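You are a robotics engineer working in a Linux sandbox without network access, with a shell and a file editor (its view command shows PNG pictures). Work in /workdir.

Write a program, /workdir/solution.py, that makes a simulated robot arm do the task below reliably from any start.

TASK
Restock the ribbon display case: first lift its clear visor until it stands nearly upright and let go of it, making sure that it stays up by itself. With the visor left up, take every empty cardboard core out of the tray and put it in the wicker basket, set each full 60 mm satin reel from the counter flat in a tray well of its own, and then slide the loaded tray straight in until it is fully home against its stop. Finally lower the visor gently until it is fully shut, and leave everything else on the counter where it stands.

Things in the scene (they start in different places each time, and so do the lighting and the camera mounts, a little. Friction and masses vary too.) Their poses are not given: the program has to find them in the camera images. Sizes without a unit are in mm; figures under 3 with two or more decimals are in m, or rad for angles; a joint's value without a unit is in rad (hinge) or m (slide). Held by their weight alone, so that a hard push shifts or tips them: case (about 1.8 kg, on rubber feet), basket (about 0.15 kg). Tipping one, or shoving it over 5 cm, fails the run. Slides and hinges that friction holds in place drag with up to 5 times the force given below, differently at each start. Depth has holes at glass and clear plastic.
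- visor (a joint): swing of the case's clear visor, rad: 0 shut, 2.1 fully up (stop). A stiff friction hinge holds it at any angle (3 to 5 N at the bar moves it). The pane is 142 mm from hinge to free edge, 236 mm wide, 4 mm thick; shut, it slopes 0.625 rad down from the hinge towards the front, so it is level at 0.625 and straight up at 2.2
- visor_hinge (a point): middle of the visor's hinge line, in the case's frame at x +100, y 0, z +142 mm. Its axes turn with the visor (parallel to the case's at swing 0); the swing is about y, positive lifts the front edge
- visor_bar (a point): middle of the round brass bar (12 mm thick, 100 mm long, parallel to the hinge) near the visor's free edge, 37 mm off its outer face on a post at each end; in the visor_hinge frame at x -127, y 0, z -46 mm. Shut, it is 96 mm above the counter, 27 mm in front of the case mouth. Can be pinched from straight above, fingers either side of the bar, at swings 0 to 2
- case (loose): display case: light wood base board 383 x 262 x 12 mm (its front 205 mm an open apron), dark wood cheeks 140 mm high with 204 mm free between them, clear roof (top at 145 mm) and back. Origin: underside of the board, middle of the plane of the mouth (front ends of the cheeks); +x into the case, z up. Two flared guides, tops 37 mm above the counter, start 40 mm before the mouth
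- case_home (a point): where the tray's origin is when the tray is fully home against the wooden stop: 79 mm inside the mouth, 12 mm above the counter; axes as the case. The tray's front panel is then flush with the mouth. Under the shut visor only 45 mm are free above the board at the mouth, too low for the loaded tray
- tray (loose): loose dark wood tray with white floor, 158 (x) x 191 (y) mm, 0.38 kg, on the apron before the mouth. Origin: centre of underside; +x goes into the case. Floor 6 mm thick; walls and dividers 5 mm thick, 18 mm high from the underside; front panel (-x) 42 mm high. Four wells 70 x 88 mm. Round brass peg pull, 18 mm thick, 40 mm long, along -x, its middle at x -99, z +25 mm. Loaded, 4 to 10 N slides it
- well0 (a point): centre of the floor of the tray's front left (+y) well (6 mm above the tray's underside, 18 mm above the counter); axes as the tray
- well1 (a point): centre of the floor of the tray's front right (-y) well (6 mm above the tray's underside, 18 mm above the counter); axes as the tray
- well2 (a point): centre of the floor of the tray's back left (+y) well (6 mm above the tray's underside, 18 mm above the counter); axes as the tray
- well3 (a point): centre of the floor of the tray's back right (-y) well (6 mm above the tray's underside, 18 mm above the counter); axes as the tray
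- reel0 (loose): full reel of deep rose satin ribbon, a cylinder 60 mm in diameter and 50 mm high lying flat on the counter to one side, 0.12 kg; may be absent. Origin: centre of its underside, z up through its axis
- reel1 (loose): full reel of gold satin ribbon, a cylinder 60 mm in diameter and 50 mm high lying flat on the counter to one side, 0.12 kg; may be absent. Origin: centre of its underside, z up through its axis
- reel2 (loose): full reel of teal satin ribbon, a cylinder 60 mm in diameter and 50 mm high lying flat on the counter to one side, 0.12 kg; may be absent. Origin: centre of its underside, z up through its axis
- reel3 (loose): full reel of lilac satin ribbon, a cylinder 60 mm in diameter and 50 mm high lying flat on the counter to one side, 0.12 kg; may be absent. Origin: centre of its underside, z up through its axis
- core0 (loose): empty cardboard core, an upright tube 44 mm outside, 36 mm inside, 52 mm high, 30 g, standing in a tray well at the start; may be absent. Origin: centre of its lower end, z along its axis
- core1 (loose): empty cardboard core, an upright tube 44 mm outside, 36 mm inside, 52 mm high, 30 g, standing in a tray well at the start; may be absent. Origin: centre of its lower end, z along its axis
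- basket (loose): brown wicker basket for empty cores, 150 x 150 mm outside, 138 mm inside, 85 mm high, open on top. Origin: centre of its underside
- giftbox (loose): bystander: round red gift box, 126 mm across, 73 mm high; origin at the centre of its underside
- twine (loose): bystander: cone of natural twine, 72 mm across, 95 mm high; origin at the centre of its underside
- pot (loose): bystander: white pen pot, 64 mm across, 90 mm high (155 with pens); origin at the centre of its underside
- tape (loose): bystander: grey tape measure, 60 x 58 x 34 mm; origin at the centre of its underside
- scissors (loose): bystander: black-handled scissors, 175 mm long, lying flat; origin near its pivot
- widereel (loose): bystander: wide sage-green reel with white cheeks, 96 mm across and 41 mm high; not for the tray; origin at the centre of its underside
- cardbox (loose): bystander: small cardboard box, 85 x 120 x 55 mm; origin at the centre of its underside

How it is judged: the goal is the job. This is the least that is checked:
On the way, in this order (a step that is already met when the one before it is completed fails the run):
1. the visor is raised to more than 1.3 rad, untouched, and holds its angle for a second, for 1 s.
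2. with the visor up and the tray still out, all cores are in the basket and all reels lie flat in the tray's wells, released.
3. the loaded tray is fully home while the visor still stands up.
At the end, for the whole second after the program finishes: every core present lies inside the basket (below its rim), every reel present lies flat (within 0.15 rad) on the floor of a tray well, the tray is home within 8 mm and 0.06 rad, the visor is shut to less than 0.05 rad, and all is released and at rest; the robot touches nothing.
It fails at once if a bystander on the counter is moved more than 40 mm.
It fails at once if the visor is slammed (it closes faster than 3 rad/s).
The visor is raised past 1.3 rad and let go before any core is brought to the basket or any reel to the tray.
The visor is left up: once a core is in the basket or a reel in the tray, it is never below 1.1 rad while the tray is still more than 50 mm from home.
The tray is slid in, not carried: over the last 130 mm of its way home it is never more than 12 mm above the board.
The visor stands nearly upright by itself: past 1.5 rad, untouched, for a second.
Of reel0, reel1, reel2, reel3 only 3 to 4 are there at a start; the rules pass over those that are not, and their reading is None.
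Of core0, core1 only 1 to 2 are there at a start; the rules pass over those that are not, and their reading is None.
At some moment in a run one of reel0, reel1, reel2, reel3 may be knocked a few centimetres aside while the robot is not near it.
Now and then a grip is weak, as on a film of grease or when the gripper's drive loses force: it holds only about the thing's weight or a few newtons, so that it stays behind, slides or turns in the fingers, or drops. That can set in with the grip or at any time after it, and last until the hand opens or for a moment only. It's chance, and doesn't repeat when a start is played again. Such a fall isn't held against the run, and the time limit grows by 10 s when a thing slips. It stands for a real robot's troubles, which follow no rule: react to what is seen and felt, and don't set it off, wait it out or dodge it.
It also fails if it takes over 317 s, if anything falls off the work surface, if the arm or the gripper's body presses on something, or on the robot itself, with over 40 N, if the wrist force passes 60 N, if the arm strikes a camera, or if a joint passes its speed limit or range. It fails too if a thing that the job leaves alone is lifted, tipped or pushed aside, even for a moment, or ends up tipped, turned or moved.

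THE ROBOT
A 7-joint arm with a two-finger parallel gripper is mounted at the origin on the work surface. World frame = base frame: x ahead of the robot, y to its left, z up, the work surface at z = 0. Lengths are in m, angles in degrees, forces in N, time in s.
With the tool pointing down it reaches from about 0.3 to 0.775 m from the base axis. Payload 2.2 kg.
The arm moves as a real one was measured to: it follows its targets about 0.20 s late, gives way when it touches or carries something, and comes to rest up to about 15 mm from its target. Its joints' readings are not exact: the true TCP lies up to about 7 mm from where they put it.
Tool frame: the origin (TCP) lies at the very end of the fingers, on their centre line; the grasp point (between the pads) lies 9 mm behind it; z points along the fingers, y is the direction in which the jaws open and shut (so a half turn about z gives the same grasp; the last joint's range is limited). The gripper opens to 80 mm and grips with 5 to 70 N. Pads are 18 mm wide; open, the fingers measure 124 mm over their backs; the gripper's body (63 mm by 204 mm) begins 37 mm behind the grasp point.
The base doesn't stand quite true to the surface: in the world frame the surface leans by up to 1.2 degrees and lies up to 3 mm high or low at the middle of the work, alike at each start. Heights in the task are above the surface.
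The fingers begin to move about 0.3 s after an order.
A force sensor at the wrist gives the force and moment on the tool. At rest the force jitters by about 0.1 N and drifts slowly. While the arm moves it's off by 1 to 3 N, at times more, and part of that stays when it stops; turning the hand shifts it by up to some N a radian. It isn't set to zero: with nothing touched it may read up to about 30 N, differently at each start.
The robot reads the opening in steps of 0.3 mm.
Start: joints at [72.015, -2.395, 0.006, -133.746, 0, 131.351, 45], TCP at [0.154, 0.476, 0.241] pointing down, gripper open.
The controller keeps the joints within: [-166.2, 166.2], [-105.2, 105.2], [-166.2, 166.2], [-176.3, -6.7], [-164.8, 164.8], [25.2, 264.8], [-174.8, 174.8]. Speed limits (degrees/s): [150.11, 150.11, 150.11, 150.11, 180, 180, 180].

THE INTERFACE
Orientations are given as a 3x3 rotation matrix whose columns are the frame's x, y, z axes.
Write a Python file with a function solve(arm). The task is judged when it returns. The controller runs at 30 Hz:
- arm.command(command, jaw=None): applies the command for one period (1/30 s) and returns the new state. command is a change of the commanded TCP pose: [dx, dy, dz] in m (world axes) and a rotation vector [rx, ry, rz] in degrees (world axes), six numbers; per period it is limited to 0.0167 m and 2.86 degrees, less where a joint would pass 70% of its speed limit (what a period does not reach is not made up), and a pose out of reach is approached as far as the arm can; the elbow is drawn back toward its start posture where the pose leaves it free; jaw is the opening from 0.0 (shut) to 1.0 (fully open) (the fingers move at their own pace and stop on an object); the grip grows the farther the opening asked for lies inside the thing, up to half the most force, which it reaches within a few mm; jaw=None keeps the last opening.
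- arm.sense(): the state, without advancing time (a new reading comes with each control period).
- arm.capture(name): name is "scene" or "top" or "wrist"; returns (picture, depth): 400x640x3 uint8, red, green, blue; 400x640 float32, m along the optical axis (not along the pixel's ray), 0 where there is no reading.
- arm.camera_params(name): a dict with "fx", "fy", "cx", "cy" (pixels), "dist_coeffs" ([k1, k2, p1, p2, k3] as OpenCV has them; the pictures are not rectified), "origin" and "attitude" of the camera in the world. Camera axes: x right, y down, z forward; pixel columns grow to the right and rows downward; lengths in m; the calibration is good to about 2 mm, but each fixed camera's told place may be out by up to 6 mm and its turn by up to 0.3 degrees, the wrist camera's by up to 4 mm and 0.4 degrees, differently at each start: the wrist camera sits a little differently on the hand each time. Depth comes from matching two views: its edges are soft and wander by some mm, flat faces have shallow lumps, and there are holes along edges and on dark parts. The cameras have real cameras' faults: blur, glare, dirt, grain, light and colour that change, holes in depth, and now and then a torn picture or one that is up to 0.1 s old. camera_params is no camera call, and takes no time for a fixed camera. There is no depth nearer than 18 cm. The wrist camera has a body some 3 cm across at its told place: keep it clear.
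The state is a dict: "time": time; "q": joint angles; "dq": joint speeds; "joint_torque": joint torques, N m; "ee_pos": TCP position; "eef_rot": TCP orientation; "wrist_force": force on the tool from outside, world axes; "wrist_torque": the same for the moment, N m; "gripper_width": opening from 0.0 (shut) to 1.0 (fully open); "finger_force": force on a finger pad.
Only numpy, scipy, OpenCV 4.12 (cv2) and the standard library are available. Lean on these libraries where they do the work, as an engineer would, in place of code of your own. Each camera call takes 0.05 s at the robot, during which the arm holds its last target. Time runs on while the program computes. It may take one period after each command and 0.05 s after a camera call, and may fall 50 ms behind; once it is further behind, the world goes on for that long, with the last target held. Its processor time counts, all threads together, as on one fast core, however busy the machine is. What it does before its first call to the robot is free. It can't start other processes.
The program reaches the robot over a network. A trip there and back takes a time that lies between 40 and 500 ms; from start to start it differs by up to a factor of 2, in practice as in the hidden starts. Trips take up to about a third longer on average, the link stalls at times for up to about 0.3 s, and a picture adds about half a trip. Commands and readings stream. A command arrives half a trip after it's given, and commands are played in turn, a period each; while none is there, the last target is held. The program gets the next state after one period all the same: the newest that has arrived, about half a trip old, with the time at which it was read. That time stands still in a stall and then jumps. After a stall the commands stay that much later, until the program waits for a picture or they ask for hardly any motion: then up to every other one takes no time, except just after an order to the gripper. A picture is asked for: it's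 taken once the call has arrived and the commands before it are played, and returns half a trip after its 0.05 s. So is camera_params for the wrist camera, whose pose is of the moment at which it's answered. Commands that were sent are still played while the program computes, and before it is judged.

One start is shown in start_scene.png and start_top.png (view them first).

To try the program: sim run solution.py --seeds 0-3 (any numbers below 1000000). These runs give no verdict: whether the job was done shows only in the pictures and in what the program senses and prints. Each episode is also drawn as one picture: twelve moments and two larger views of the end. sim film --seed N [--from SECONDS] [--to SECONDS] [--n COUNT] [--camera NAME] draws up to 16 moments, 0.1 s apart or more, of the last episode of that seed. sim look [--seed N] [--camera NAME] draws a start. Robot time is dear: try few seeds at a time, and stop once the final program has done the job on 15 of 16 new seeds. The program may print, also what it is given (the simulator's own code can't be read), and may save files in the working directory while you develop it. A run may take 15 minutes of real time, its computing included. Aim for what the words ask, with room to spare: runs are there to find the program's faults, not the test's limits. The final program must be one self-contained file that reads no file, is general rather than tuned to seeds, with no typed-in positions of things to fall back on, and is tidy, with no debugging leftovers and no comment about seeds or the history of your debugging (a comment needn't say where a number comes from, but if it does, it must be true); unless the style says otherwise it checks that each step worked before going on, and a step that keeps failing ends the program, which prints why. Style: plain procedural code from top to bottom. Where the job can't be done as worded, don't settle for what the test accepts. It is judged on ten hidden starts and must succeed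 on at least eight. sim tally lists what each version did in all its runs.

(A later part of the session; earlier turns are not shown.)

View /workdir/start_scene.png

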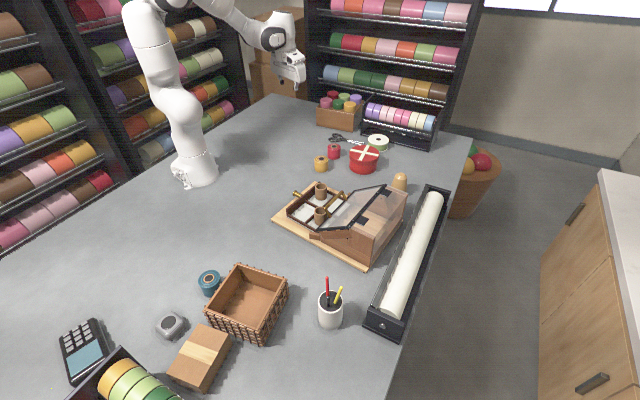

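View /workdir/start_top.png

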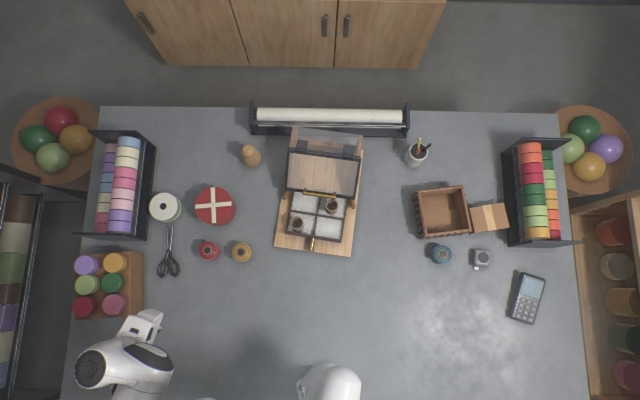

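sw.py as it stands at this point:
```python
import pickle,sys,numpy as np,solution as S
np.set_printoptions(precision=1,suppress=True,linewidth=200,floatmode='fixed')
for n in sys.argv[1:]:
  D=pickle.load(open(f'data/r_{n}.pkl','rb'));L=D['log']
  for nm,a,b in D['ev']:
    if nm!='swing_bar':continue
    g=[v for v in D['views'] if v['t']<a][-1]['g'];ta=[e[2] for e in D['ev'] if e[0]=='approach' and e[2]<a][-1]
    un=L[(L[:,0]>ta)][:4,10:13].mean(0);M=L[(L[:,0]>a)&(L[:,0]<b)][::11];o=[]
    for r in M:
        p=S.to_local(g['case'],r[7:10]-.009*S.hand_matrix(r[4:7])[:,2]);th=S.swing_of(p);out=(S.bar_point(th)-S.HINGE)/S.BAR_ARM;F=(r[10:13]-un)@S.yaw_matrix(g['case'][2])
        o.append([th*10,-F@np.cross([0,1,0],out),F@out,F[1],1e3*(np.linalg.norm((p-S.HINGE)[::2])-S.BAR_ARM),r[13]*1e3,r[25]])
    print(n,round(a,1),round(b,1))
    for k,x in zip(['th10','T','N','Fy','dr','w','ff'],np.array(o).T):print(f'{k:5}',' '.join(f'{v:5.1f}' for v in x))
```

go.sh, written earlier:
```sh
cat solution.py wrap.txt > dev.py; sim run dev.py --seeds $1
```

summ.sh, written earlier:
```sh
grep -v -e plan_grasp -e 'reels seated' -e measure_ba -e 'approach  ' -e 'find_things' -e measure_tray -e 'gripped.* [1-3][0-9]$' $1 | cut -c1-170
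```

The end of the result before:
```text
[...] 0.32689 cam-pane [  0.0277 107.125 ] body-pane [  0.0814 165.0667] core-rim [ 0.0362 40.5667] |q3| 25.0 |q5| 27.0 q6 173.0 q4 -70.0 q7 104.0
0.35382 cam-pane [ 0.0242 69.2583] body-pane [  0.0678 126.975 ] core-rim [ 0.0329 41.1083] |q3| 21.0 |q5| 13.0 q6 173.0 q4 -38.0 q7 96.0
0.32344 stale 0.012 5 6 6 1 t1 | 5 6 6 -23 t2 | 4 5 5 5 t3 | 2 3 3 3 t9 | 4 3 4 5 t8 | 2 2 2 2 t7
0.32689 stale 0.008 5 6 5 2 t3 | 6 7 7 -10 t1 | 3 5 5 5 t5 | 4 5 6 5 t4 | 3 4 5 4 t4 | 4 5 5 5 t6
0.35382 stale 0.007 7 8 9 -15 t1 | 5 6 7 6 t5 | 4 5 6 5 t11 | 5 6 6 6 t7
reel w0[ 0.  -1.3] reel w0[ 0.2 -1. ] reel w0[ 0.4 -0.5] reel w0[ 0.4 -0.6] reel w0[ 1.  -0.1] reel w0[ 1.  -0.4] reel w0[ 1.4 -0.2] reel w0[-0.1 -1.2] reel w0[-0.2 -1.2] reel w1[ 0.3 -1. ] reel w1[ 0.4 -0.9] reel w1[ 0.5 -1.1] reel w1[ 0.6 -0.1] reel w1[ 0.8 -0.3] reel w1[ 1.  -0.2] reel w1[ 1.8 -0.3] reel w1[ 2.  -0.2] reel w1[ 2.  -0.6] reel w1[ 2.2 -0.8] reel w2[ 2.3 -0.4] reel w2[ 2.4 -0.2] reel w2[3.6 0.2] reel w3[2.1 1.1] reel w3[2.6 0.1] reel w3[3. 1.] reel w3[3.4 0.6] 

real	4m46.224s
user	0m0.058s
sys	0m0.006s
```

```bash
cd /workdir; sed -i 's/\[::11\]/[::int(__import__("os").environ.get("K",11))]/' sw.py; for n in 0.32344 0.35382 0.32689; do K=5 python3 sw.py $n | head -8 | grep -v -e ^Fy -e ^w | cut -c1-6,97-260; done
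```

```text
0.3234
th10    4.5   5.1   5.6   6.2   6.8   7.4   7.8   8.3   8.9   9.4  10.1  10.6  11.2  11.9  12.6  13.3  14.0  14.8  15.5  16.1  16.9  17.4  17.9  18.5  18.9  19.2  19.5  1
T       9.4   9.1   9.8   9.7   9.9   9.3   9.2   8.7   8.9   9.1   9.2   9.0   9.7   8.1   7.8   6.8   7.4   6.7   7.2   6.3   8.7   8.0   8.2   8.4   9.7   9.2   9.3   
N       1.4   1.4   1.7   1.3  -2.4  -4.5  -2.9  -0.3  -0.3   0.1  -1.0  -1.9  -9.3  -7.4  -4.9  -3.1  -1.4  -0.2   0.5   3.8   7.8   4.4   4.3   4.1   4.9   4.6   5.2   
dr     -1.1  -0.7  -0.4   0.0   0.6   1.2   1.6   2.0   2.6   3.1   2.9   2.3   2.5   2.4   2.4   2.4   2.5   2.6   2.7   3.2   3.7   3.2   2.3   1.8   2.3   3.6   4.5   
ff     14.3  14.3  14.3  14.3  13.7  13.0  12.2  11.4  10.7  10.2   9.5  29.5  35.0  35.0  35.0  35.0  35.0  35.0  35.0  35.0  10.8   9.2   9.1   9.1   9.2   9.2   9.2   
0.3538
th10    3.6   4.2   4.7   5.2   5.8   6.4   7.0   7.5   8.0   8.5   9.1   9.7  10.3  10.8  11.5  12.1  12.8  13.6  14.4  15.1  15.7  16.5  17.2  17.7  18.3  18.8  19.3  1
T       9.2   9.0   9.4   9.6   9.8   9.7   9.0   9.3   9.1   9.1   8.9   9.0   9.5   8.6   8.6   7.9   7.5   6.7   7.2   6.8   6.0   6.9   7.9   9.9   8.9   8.8   8.5   
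N       1.7   1.3   2.3   1.6   2.0   1.1  -2.1  -4.8  -4.3  -1.8   0.3  -0.6  -0.4  -8.8 -10.3  -7.2  -4.5  -2.6  -1.3  -0.4   0.4   8.9   6.9  10.6   6.5   6.0   5.3   
dr     -1.6  -1.5  -1.2  -1.0  -0.6  -0.2   0.3   0.8   1.2   1.6   2.0   1.4   0.8   0.9   0.9   0.9   0.9   1.0   1.1   1.3   2.0   2.5   1.7   0.9   2.5   3.9   5.1   
ff     14.5  14.5  14.5  14.4  14.4  14.3  13.9  13.1  12.3  11.6  10.9  10.3   9.6  35.0  35.0  35.0  35.0  35.0  35.0  35.0  35.0  35.0   9.3   9.4   9.2   9.1   9.1   
0.3268
th10    4.7   5.3   5.9   6.5   7.0   7.5   8.0   8.5   9.1   9.7  10.3  10.8  11.5  12.1  12.8  13.5  14.0  14.6  15.4  16.0  16.7  17.4  17.8  18.3  18.7  19.1  19.5  1
T       6.9   6.6   7.4   7.4   6.8   6.9   6.7   6.6   7.0   6.5   6.6   7.2   5.5   5.6   6.0   5.9   4.9   4.7   4.8   3.6   4.1   5.8   5.9   6.1   6.4   6.4   5.9   
N       1.6   2.0   1.5  -2.6  -5.3  -2.5  -1.2   1.0   1.2   0.9   0.8   0.4  -9.1  -7.7  -6.5  -2.8  -2.1  -0.6  -0.1  -0.1   4.7   5.9   5.9   4.3   3.9   3.7   3.1   
dr      0.4   0.6   0.9   1.3   1.7   2.0   2.4   2.7   3.1   3.5   3.8   3.7   3.6   3.4   3.2   3.0   2.7   2.6   2.4   2.6   2.9   3.2   3.7   4.4   4.9   5.5   5.8   
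ff     14.3  14.3  14.3  14.3  13.7  12.8  12.1  11.4  10.7  10.1   9.4   9.0  35.0  35.0  35.0  35.0  35.0  35.0  35.0  35.0  35.0   9.7   9.1   9.1   9.1   9.1   9.1
```

```bash
cd /workdir && wc -l solution.py && sed -n 1,620p solution.py
```

```bash
cd /workdir && sed -n 620,1260p solution.py
```

```bash
cd /workdir && cat go.sh summ.sh inj1.txt inj2.txt wrap.txt ed.py; sim tally
```

```text
1189 solution.py
"""Restock the ribbon display case.

The top camera finds things roughly; the wrist camera measures each one just before it is
touched. All seeing is done on depth, which does not depend on the light.

Positions are in the counter frame: the base frame, levelled so that the counter is z = 0.
A hand pose is (x, y, z, yaw, pitch, roll) of the TCP, with the fingers straight down at
zero pitch and roll. A place on the counter is (x, y, yaw). Units are m, rad, N and s.
`g` holds what the program knows about the robot and the scene.
"""
from collections import deque
from types import SimpleNamespace

import cv2
import numpy as np
from scipy import ndimage
from scipy.optimize import least_squares
from scipy.spatial import cKDTree
from scipy.spatial.transform import Rotation

# Robot
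DT = 1 / 30
LAG_TICKS = 14                              # from a command to the reading that shows it
FINGERS_DOWN = np.diag([1.0, -1.0, -1.0])
FULL_OPENING = 0.080
PAD_SETBACK = 0.009                         # grasp point behind the TCP
TIP_SPAN = 0.0945                           # between the open fingertips' outlines in depth
TIP_MARK = np.array([0.0079, -0.002, -0.0035])  # where their middle is taken to be, tool frame
PAD_STIFFNESS = 23000                       # grip per m of opening ordered inside a thing
PAD_PLAY = 0.0003
LIFT_DRIFT = 0.011                          # outwards, as the joints' friction reverses
TURN_SPEED = 1.1
CRASH_FORCE = 22.0

# Case, visor and tray. Rectangles are (x0, x1, y0, y1), boxes add (z0, z1) above the counter.
BOARD = (-0.205, 0.178, -0.131, 0.131)
BOARD_TOP, WELL_FLOOR, WALL_TOP, PANEL_TOP = 0.012, 0.018, 0.030, 0.054
TRAY = (-0.079, 0.079, -0.0955, 0.0955)
PANEL = (-0.079, -0.071, -0.0955, 0.0955)
PEG = (-0.119, -0.079, -0.009, 0.009)
PEG_GRIP = np.array([-0.101, 0.0, 0.037])
PEG_RADIUS = 0.009
WELLS = np.array([(0.039, 0.0465), (0.039, -0.0465), (-0.036, 0.0465), (-0.036, -0.0465)])
WELL_HALF = np.array([0.035, 0.044])
HOME_X = 0.079
HINGE = np.array([0.100, 0.0, 0.142])
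BAR_ARM = np.hypot(0.127, 0.046)            # hinge to bar
BAR_DROOP = np.arctan2(0.046, 0.127)        # of that line below the level, visor shut
BAR_RADIUS = 0.006
PANE_SLOPE, PANE_LENGTH, PANE_HALF_WIDTH = 0.625, 0.142, 0.118
BASKET_INSIDE = (-0.069, 0.069, -0.069, 0.069)
BASKET_RIM = 0.085

REEL = SimpleNamespace(name="reel", radius=0.030, bore=0.0, height=0.050)
CORE = SimpleNamespace(name="core", radius=0.022, bore=0.018, height=0.052)

# Way of working
VISOR_UP = 1.95
WORK_PITCH = np.radians(-6)                 # leans the wrist camera away from visor and basket
HOME_PITCH = np.radians(-15)                # keeps the hand's body out of the case mouth
TWIST_FROM, TWIST_TO = 1.20, 1.75           # visor angles between which the hand outturns the bar
BAR_ROLLS = np.radians([-18, -35, 7, -6])   # hand's roll: shut, at those two angles, and up
BAR_OPENING = 0.028                         # leaves room for a finger between bar and pane
LOOK_HEIGHT = 0.21
CARRY_HEIGHT = 0.125
OVER_BASKET = 0.150
NEAREST_LANE = 0.38                         # crossing nearer the base than this twists the elbow
JAW_MARGIN = 0.014                          # opening beyond a thing's width, to come and go
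AMPLE_GAP = 0.009
TRIES = 5

# Height maps
CELL = 0.004
MAP_CORNER = np.array([0.10, -0.70])
MAP_SHAPE = (200, 350)


class StepFailed(Exception):
    """A step could not be done; the message says why."""


# ---------------------------------------------------------------- geometry

def wrap(angle):
    return (angle + np.pi) % (2 * np.pi) - np.pi


def yaw_matrix(yaw):
    c, s = np.cos(yaw), np.sin(yaw)
    return np.array([[c, -s, 0], [s, c, 0], [0, 0, 1]])


def to_local(place, points):
    return (points - np.array([place[0], place[1], 0])) @ yaw_matrix(place[2])


def to_counter(place, points):
    return np.asarray(points) @ yaw_matrix(place[2]).T + [place[0], place[1], 0]


def hand_matrix(angles):
    return Rotation.from_euler("ZYX", angles).as_matrix() @ FINGERS_DOWN


def pose_at_pads(point, angles):
    """The hand pose that puts the grasp point on `point`."""
    return np.r_[point + PAD_SETBACK * hand_matrix(angles)[:, 2], angles]


def backed_off(pose, distance):
    return np.r_[pose[:3] - distance * hand_matrix(pose[3:])[:, 2], pose[3:]]


def excess_distance(excess):
    """Signed distance from a convex shape, given the overshoot past each pair of faces."""
    return np.linalg.norm(np.maximum(excess, 0), axis=-1) + np.minimum(excess.max(axis=-1), 0)


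def box_distance(points, box):
    """Signed distance from a rectangle (seen from above) or from a box."""
    low, high = np.array(box[0::2]), np.array(box[1::2])
    points = points[..., :len(low)]
    return excess_distance(np.maximum(low - points, points - high))


def cylinder_distance(points, kind, centre, axis):
    along = (points - centre) @ axis
    out = np.linalg.norm(points - centre - along[:, None] * axis, axis=1)
    radial = np.maximum(out - kind.radius, kind.bore - out) if kind.bore else out - kind.radius
    return excess_distance(np.c_[radial, np.abs(along) - kind.height / 2])


def bar_point(angle):
    """Middle of the visor's bar in the case frame."""
    rise = angle - BAR_DROOP
    return HINGE + BAR_ARM * np.array([-np.cos(rise), 0, np.sin(rise)])


def swing_of(points):
    """Visor angle at which the bar would be in line with these case-frame points."""
    return np.arctan2(points[..., 2] - HINGE[2], HINGE[0] - points[..., 0]) + BAR_DROOP


def one_per_cube(points, size):
    return points[np.unique(np.round(points / size) @ [1e8, 1e4, 1], return_index=True)[1]]


def thin(array, count):
    return array[::max(1, len(array) // count)]


# ---------------------------------------------------------------- moving

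def tcp(g):
    return g.level @ g.state["ee_pos"] - [0, 0, g.counter_z]


def force(g):
    return g.level @ g.state["wrist_force"]


def opening(g):
    return g.state["gripper_width"] * FULL_OPENING


def tick(g):
    """Command one period towards g.pose, with the trim that makes up for the arm's give."""
    shift = g.pose[:3] + g.trim - g.sent_position
    shift *= min(1, 0.016 / max(np.linalg.norm(shift), 1e-9))
    turn = Rotation.from_matrix(hand_matrix(g.pose[3:]) @ g.sent_rotation.T).as_rotvec()
    turn *= min(1, 0.048 / max(np.linalg.norm(turn), 1e-9))
    g.sent_position = g.sent_position + shift
    g.sent_rotation = Rotation.from_rotvec(turn).as_matrix() @ g.sent_rotation
    command = np.r_[g.level.T @ shift, np.degrees(g.level.T @ turn)]
    g.state = g.arm.command(command, g.jaw / FULL_OPENING)


def tick_until_read(g):
    """Tick, then hold the target while the link stalls and no new reading comes."""
    last = g.state["time"]
    for _ in range(15):
        tick(g)
        if g.state["time"] > last:
            return


def pause(g, seconds):
    for _ in range(round(seconds / DT)):
        tick(g)


def resting_force(g):
    readings = []
    for _ in range(4):
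        tick(g)
        readings.append(force(g))
    return np.mean(readings, axis=0)


def anchor(g):
    """Count commands afresh from where the hand is."""
    g.sent_position, g.sent_rotation = tcp(g), g.level @ g.state["eef_rot"]
    angles = Rotation.from_matrix(g.sent_rotation @ FINGERS_DOWN).as_euler("ZYX")
    g.pose = np.r_[g.sent_position, g.pose[3:] + wrap(angles - g.pose[3:])]
    g.trim = np.zeros(3)


def relax(g):
    """Take the target back to where the hand is, so that it stops pushing."""
    g.pose, g.trim = np.r_[tcp(g), g.pose[3:]], np.zeros(3)


def glide(g, waypoints, speed, stop=None):
    """Move smoothly through hand poses. Returns False if `stop()` cut the move short."""
    path = [g.pose]
    for goal in waypoints:
        change = goal - path[-1]
        seconds = max(np.linalg.norm(change[:3]) / speed, np.linalg.norm(change[3:]) / TURN_SPEED)
        path.extend(np.linspace(path[-1], goal, int(seconds / DT) + 2)[1:])
    window = np.hanning(7 + 2 * int(speed * 20))
    padded = np.pad(path, ((len(window) // 2,) * 2, (0, 0)), mode="edge")
    before = force(g)
    for pose in ndimage.convolve1d(padded, window / window.sum(), axis=0, mode="nearest"):
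        g.pose, g.trim = pose, 0.9 * g.trim
        tick(g)
        if stop and stop():
            return False
        if np.linalg.norm(force(g) - before) > CRASH_FORCE:
            relax(g)
            pause(g, 0.3)
            raise StepFailed(f"the hand ran into something at {np.round(tcp(g), 3)}")
    return True


def wait_still(g):
    recent = [tcp(g)]
    while len(recent) < 9 or (np.ptp(recent[-5:], axis=0).max() > 0.0005 and len(recent) < 45):
        tick_until_read(g)
        recent.append(tcp(g))


def arrive(g):
    """Wait for the hand to stop, and make up for motion that the controller cut short."""
    goal = g.pose
    for _ in range(3):
        wait_still(g)
        turn = Rotation.from_matrix(hand_matrix(goal[3:]).T @ g.level @ g.state["eef_rot"]).magnitude()
        if np.linalg.norm(goal[:3] - tcp(g)) < 0.022 and turn < 0.06:
            return
        anchor(g)
        glide(g, [goal], 0.08)
    raise StepFailed(f"the hand cannot reach {np.round(goal[:3], 3)}")


def approach(g, goal, speed, limit, landing=0.0, tolerance=0.002):
    """Steer the hand in to `goal`, unless a force over `limit` resists. Returns True on contact.

    The joints stick and give, so the target is led by where the hand is predicted to end up,
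    and it holds back while the hand is off to one side. With `landing`, it goes on that far
    past the goal to find the contact.
    """
    arrive(g)
    before = resting_force(g)
    way = goal[:3] - g.pose[:3]
    way /= np.linalg.norm(way)
    sent = deque([g.sent_position] * LAG_TICKS, LAG_TICKS)
    g.trim, g.pose = g.trim + g.pose[:3] - tcp(g), np.r_[tcp(g), goal[3:]]
    for _ in range(round(7 / DT)):
        error = goal[:3] - tcp(g)
        ahead = error @ way
        aside = np.linalg.norm(error - ahead * way)
        if (before - force(g)) @ way > limit or np.linalg.norm(before - force(g)) > 2.5 * limit:
            relax(g)
            return True
        if ahead + landing < 0.0015 and (landing or aside < tolerance):
            break
        expected = error - (g.sent_position - sent[0])
        lead = expected @ way
        pace = speed * np.clip((lead + 0.005) / 0.025, 0.4 if landing else 0.25, 1)
        pace *= np.clip(2 - aside / (0.75 * tolerance + 0.06 * max(ahead - 0.018, 0)), 0.2, 1)
        g.pose[:3] += way * np.clip(0.3 * (lead + landing), -pace * DT, pace * DT)
        g.trim = g.trim + 0.4 * (expected - lead * way)
        sent.append(g.sent_position)
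        tick_until_read(g)
    g.trim, g.pose = g.trim + g.pose[:3] - tcp(g), np.r_[tcp(g), goal[3:]]
    return False


def route(g, goal, height):
    """Waypoints to above `goal` at `height` that cross from side to side clear of the visor."""
    lane = max(min(g.pose[0], goal[0], g.case[0] - 0.10), NEAREST_LANE)
    return [np.r_[g.pose[:2], max(g.pose[2], CARRY_HEIGHT), g.pose[3:]],
            np.r_[lane, g.pose[1], max(g.pose[2], height), g.pose[3:]],
            np.r_[lane, goal[1], height, goal[3:]],
            np.r_[goal[:2], height, goal[3:]]]


def pinch_opening(radius, grip):
    """The opening to order for a grip of about `grip` newtons on something round."""
    return 2 * radius - PAD_PLAY - grip / PAD_STIFFNESS


def set_jaw(g, width):
    """Order an opening and wait until the fingers have moved and stopped."""
    g.jaw = min(width, FULL_OPENING)
    recent = [opening(g)]
    while len(recent) < 60:
        tick_until_read(g)
        recent.append(opening(g))
        if abs(recent[-1] - recent[0]) > 0.002 and np.ptp(recent[-5:]) < 0.0004:
            return


# ---------------------------------------------------------------- cameras

def intrinsics(params):
    matrix = np.array([[params["fx"], 0, params["cx"]], [0, params["fy"], params["cy"]], [0, 0, 1]])
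    return matrix, np.array(params["dist_coeffs"], float)


def rays_through(params, pixels):
    flat = cv2.undistortPoints(np.array(pixels, float).reshape(-1, 1, 2), *intrinsics(params))[:, 0]
    return np.c_[flat, np.ones(len(flat))]


def pixel_rays(params):
    return rays_through(params, np.stack(np.meshgrid(np.arange(640), np.arange(400)), axis=-1))


def fit_counter(points, slack):
    """Fit the counter's plane. Returns the rotation that levels it and a point on it."""
    points = thin(points, 6000)
    design = np.c_[points[:, :2], np.ones(len(points))]
    plane = np.array([0, 0, np.median(points[np.abs(points[:, 2]) < 0.025, 2])])
    for band in slack * np.array([5, 3, 2, 1.5, 1, 1]):
        near = np.abs(points[:, 2] - design @ plane) < band
        plane = np.linalg.lstsq(design[near], points[near, 2], rcond=None)[0]
    level = Rotation.align_vectors([[0, 0, 1]], [[-plane[0], -plane[1], 1]])[0].as_matrix()
    return level, points[near].mean(axis=0)


def cells_of(points):
    return np.floor((points[..., :2] - MAP_CORNER) / CELL).astype(int)


def cell_centres():
    index = np.stack(np.indices(MAP_SHAPE), axis=-1)
    return np.dstack([MAP_CORNER + (index + 0.5) * CELL, np.zeros(MAP_SHAPE)])


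def on_map(points):
    cells = cells_of(points)
    return points[((cells >= 0) & (cells < MAP_SHAPE)).all(axis=1) & (points[:, 2] > -0.03)]


def height_map(points):
    """Greatest height in each cell; small holes are filled and large ones are -1."""
    points = on_map(points)
    heights = np.full(MAP_SHAPE, -1.0)
    np.maximum.at(heights, tuple(cells_of(points).T), points[:, 2])
    return np.where(heights > -1, heights, ndimage.grey_closing(heights, size=3))


def top_cloud(g):
    """World points from three pictures of the top camera."""
    params = g.arm.camera_params("top")
    depths = np.sort([g.arm.capture("top")[1].ravel() for _ in range(3)], axis=0)
    depth = np.where(depths[1] > 0, depths[1], depths[2])
    points = (pixel_rays(params) * depth[:, None])[depth > 0]
    return on_map(points @ np.array(params["attitude"]).T + params["origin"])


def top_map(g, cloud):
    return height_map(cloud @ g.level.T + g.top_shift)


def fingertip_pixels(depth):
    """The open fingers are too near for depth and show as two holes; find their tips."""
    holes = cv2.morphologyEx((depth == 0).astype(np.uint8), cv2.MORPH_OPEN, np.ones((7, 7)))
    _, labels, stats, _ = cv2.connectedComponentsWithStats(holes)
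    tips = []
    for label, (_, top, _, rows, area) in enumerate(stats):
        if label and top + rows == len(depth) and area > 3000:
            finger = labels == label
            columns = np.flatnonzero(finger[top + 6])[8:-8]
            if len(columns):
                row = finger[:, columns].argmax(axis=0).mean() - 0.5
                tips.append((np.nonzero(finger[round(row) + 3:round(row) + 15])[1].mean(), row))
    return tips


def calibrate_wrist_camera(g):
    """Find the wrist camera's pose on the hand, correcting its told place by the fingertips."""
    params = g.arm.camera_params("wrist")
    g.state = g.arm.sense()
    hand = np.array(g.state["eef_rot"])
    attitude = hand.T @ params["attitude"]
    told = hand.T @ (params["origin"] - g.state["ee_pos"])
    places = []
    for _ in range(2 * TRIES):
        tips = fingertip_pixels(g.arm.capture("wrist")[1])
        if len(tips) == 2:
            rays = rays_through(params, tips) @ attitude.T
            rays /= rays[:, 2:]
            place = TIP_MARK - rays.mean(axis=0) * TIP_SPAN / abs(rays[0, 1] - rays[1, 1])
            if np.linalg.norm(place - told) < 0.009:
                places.append(place)
        if len(places) == 3:
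            g.eye = np.median(places, axis=0)
            g.wrist_rays = pixel_rays(params) @ attitude.T
            g.wrist_focal = params["fx"]
            return
    raise StepFailed("the wrist camera does not see the fingertips")


def look(g):
    """Take a wrist picture at rest and level it against the counter that shows in it.

    Returns all its points, those of them that are not smeared across an edge, and the eye.
    """
    arrive(g)
    depth = g.arm.capture("wrist")[1]
    g.state = g.arm.sense()
    hand = g.level @ g.state["eef_rot"]
    seen = depth.ravel() > 0
    kernel = np.ones((3, 3))
    step = cv2.dilate(depth, kernel) - cv2.erode(np.where(depth > 0, depth, np.float32(9)), kernel)
    crisp = (step < 9 * depth / g.wrist_focal).ravel()[seen]
    position = tcp(g)
    offsets = (g.wrist_rays[seen] * depth.ravel()[seen, None] + g.eye) @ hand.T
    sample = thin(offsets, 20000) + position
    bare = sample[box_distance(to_local(g.case, sample), BOARD) > 0.015]
    if np.sum(np.abs(bare[:, 2]) < 0.025) < 300:
        raise StepFailed("the wrist camera does not see the counter")
    level, on_counter = fit_counter(bare, 0.002)
    g.counter_z += position[2] + (level @ (on_counter - position))[2]
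    points = offsets @ level.T + tcp(g)
    return SimpleNamespace(points=points, crisp=points[crisp], eye=tcp(g) + level @ hand @ g.eye)


# ---------------------------------------------------------------- finding things

def pattern_scores(heights, pattern, reach, yaw):
    """How well a pattern of (region, lowest, highest) fits when centred on each cell, 0 to 1."""
    steps = np.arange(-round(reach / CELL), round(reach / CELL) + 1) * CELL
    grid = np.stack(np.meshgrid(steps, steps, [0.0], indexing="ij"), axis=-1)[:, :, 0]
    scores = []
    for region, low, high in pattern(grid @ yaw_matrix(yaw)):
        fits = ((heights > low) & (heights < high)).astype(np.float32)
        scores.append(cv2.filter2D(fits, -1, region / region.sum(), borderType=cv2.BORDER_CONSTANT))
    return np.mean(scores, axis=0)


def find_pattern(heights, pattern, reach, yaws, name):
    scores = np.array([pattern_scores(heights, pattern, reach, yaw) for yaw in yaws])
    turn, row, column = np.unravel_index(scores.argmax(), scores.shape)
    if scores.max() < 0.6:
        raise StepFailed(f"the {name} cannot be found")
    return np.r_[cell_centres()[row, column, :2], yaws[turn]]


def case_pattern(p):
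    edge, apron = box_distance(p, BOARD), p[..., 0] < -0.05
    return [(apron & (edge > 0.004) & (edge < 0.02), -0.02, 0.007),
            (apron & (edge < -0.004) & (edge > -0.02), 0.007, 0.02),
            (box_distance(p, (0.096, 0.104, -0.11, 0.11)) < 0, 0.125, 0.165)]


def tray_pattern(p):
    return [(box_distance(p, PANEL) < 0, 0.048, 0.060),
            (box_distance(p, PEG) < 0, 0.036, 0.052),
            ((box_distance(p, TRAY) < 0.012) & (np.abs(p[..., 1]) > 0.1) & (p[..., 0] < -0.02), -2, 0.04)]


def basket_pattern(p):
    out = np.abs(p[..., :2]).max(axis=-1)
    return [((out > 0.068) & (out < 0.076), 0.06, 0.10), (out < 0.05, -0.01, 0.025)]


def reel_pattern(p):
    out = np.linalg.norm(p, axis=-1)
    return [(out < 0.025, 0.043, 0.059), ((out > 0.036) & (out < 0.044), -2, 0.025)]


def find_reels(heights):
    scores = pattern_scores(heights, reel_pattern, 0.044, 0)
    labels, count = ndimage.label(scores > 0.85)
    peaks = ndimage.maximum_position(scores, labels, range(1, count + 1))
    return [cell_centres()[peak][:2] for peak in peaks]


def outline(view, low, high, top):
    """Points at mid-height on the steps up to `top`, each with its sight line's point at `top`.

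    On a wall that faces the camera the first of the pair lies on the outline. Behind an
    edge, where depth is smeared along the sight line, the second does.
    """
    points = view.points[(view.points[:, 2] > low) & (view.points[:, 2] < high)]
    share = (top - view.eye[2]) / (points[:, 2:] - view.eye[2])
    return np.stack([points, view.eye + share * (points - view.eye)], axis=1)


def fit_outlines(place, parts, bands):
    """Refine a place so that outlines meet their shapes; parts are (pairs, distance function).

    Returns the place and the number of points that agree with it.
    """
    def gaps(place, parts):
        return np.concatenate([distance(to_local(place, pairs)).min(axis=1) for pairs, distance in parts])

    for band in bands:
        near = [(thin(part[0][np.abs(gaps(place, [part])) < band], 700), part[1]) for part in parts]
        if sum(len(pairs) for pairs, _ in near) < 20:
            return place, 0
        fit = least_squares(gaps, place, args=(near,), loss="cauchy", f_scale=band / 4,
                            x_scale=[1, 1, 10], max_nfev=15)
        place = fit.x
    return place, np.sum(np.abs(fit.fun) < 0.0015)


def well_distance(p):
    """Signed distance from the nearest well's opening, in the tray frame."""
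    return excess_distance(np.abs(p[..., None, :2] - WELLS) - WELL_HALF).min(axis=-1)


def fit_board(g, view):
    """The case's place by its apron's outline, or None if the view does not pin that down."""
    edge = outline(view, 0.004, 0.008, BOARD_TOP)
    edge = edge[to_local(g.case, edge[:, 0])[:, 0] < -0.05]
    place, support = fit_outlines(g.case, [(edge, lambda p: box_distance(p, BOARD))], (0.04, 0.012, 0.003))
    x, y, _ = to_local(place, edge[:, 1]).T
    on_front = np.sum((np.abs(x - BOARD[0]) < 0.002) & (np.abs(y) < BOARD[3] - 0.01))
    return place if support > 100 and on_front > 25 and np.linalg.norm((place - g.case)[:2]) < 0.06 else None


def measure_case(g, view):
    place = fit_board(g, view)
    if place is None:
        raise StepFailed("the case's board cannot be measured")
    g.case = place


def follow_case(g, view):
    """Follow a slide of the case along its length, which is all that a view over the bar shows well."""
    place = fit_board(g, view)
    if place is not None:
        slide = to_local(g.case, to_counter(place, [BOARD[0], 0, 0]))[0] - BOARD[0]
        if abs(slide) > 0.003:
            g.case = np.r_[to_counter(g.case, [slide, 0, 0])[:2], g.case[2]]


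def measure_tray(g, view):
    yaws = g.case[2] + np.radians(np.arange(-8, 9, 2))
    rough = find_pattern(height_map(view.crisp), tray_pattern, 0.13, yaws, "tray")
    walls = outline(view, 0.022, 0.026, WALL_TOP)
    walls = walls[to_local(rough, walls[:, 0])[:, 0] > PANEL[1] + 0.008]
    panel = outline(view, 0.034, 0.046, PANEL_TOP)
    panel = panel[np.abs(to_local(rough, panel[:, 0])[:, 1]) > 0.018]
    place, support = fit_outlines(rough, [
        (walls, lambda p: np.maximum(-well_distance(p), box_distance(p, TRAY))),
        (panel, lambda p: box_distance(p, PANEL))], (0.010, 0.003))
    if support < 100:
        raise StepFailed("the tray cannot be measured")
    g.tray = place


def measure_basket(g, view):
    rim = view.crisp[np.abs(view.crisp[:, 2] - BASKET_RIM) < 0.004, None]
    middle_line = [(rim, lambda p: box_distance(p, BASKET_INSIDE) - 0.004)]
    place, support = fit_outlines(g.basket, middle_line, (0.025, 0.010))
    if support > 100:
        g.basket = place


def measure_bar(g, view):
    """Returns the visor's angle and the middle of its bar in the case frame."""
    follow_case(g, view)
    points = to_local(g.case, view.crisp)
    arm = np.linalg.norm((points - HINGE)[:, ::2], axis=1)
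    points = points[(np.abs(points[:, 1]) < 0.038) & (np.abs(arm - BAR_ARM) < 0.012) & (points[:, 2] > 0.08)]
    if len(points) < 100:
        raise StepFailed("the visor's bar cannot be seen")
    swings = swing_of(points)
    points = points[np.abs(swings - np.percentile(swings, 90)) < 0.11][:, ::2]
    fit = least_squares(lambda centre: np.linalg.norm(points - centre, axis=1) - BAR_RADIUS,
                        np.median(points, axis=0) - [0, BAR_RADIUS], loss="soft_l1", f_scale=0.001)
    bar = np.array([fit.x[0], 0, fit.x[1]])
    return swing_of(bar), bar


def is_in_basket(g, point):
    return box_distance(to_local(g.basket, np.r_[point[:2], 0]), BASKET_INSIDE) < 0


def is_loose(g, points, margin):
    """Which points belong to neither the counter, the case, the tray nor a bystander."""
    cells = np.clip(cells_of(points), 0, np.array(MAP_SHAPE) - 1)
    in_basket = box_distance(to_local(g.basket, points), BASKET_INSIDE) < -margin - 0.002
    loose = (points[:, 2] > np.where(in_basket, 0, g.fixed[tuple(cells.T)]) + 0.02) & (points[:, 2] < 0.13)
    in_case, in_tray = to_local(g.case, points), to_local(g.tray, points)
    loose &= box_distance(in_case, (*BOARD, 0, WALL_TOP)) > margin
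    loose &= box_distance(in_case, (0.09, *BOARD[1:])) > margin
    in_case[:, 1] = np.abs(in_case[:, 1])
    loose &= box_distance(in_case, (-0.015, 0.1, 0.102, 0.122)) > margin
    loose &= box_distance(in_case, (-0.045, 0, 0.1, 0.128, 0, 0.037)) > margin
    loose &= box_distance(in_tray, (*PANEL, 0, PANEL_TOP)) > margin
    return loose & (box_distance(in_tray, (*PEG, 0, 0.049)) > margin)


def fit_cylinder(points, kind, centre, axis):
    """Fit a reel or core from a first guess. Its score is the points it explains, discounted
    by the share of its upper side on which nothing is seen."""
    across = np.linalg.svd(axis[None])[2][1:]

    def unpack(x):
        tilted = axis + x[3:] @ across
        return x[:3], tilted / np.linalg.norm(tilted)

    x = np.r_[centre, 0, 0]
    for scale in (0.005, 0.0015):
```

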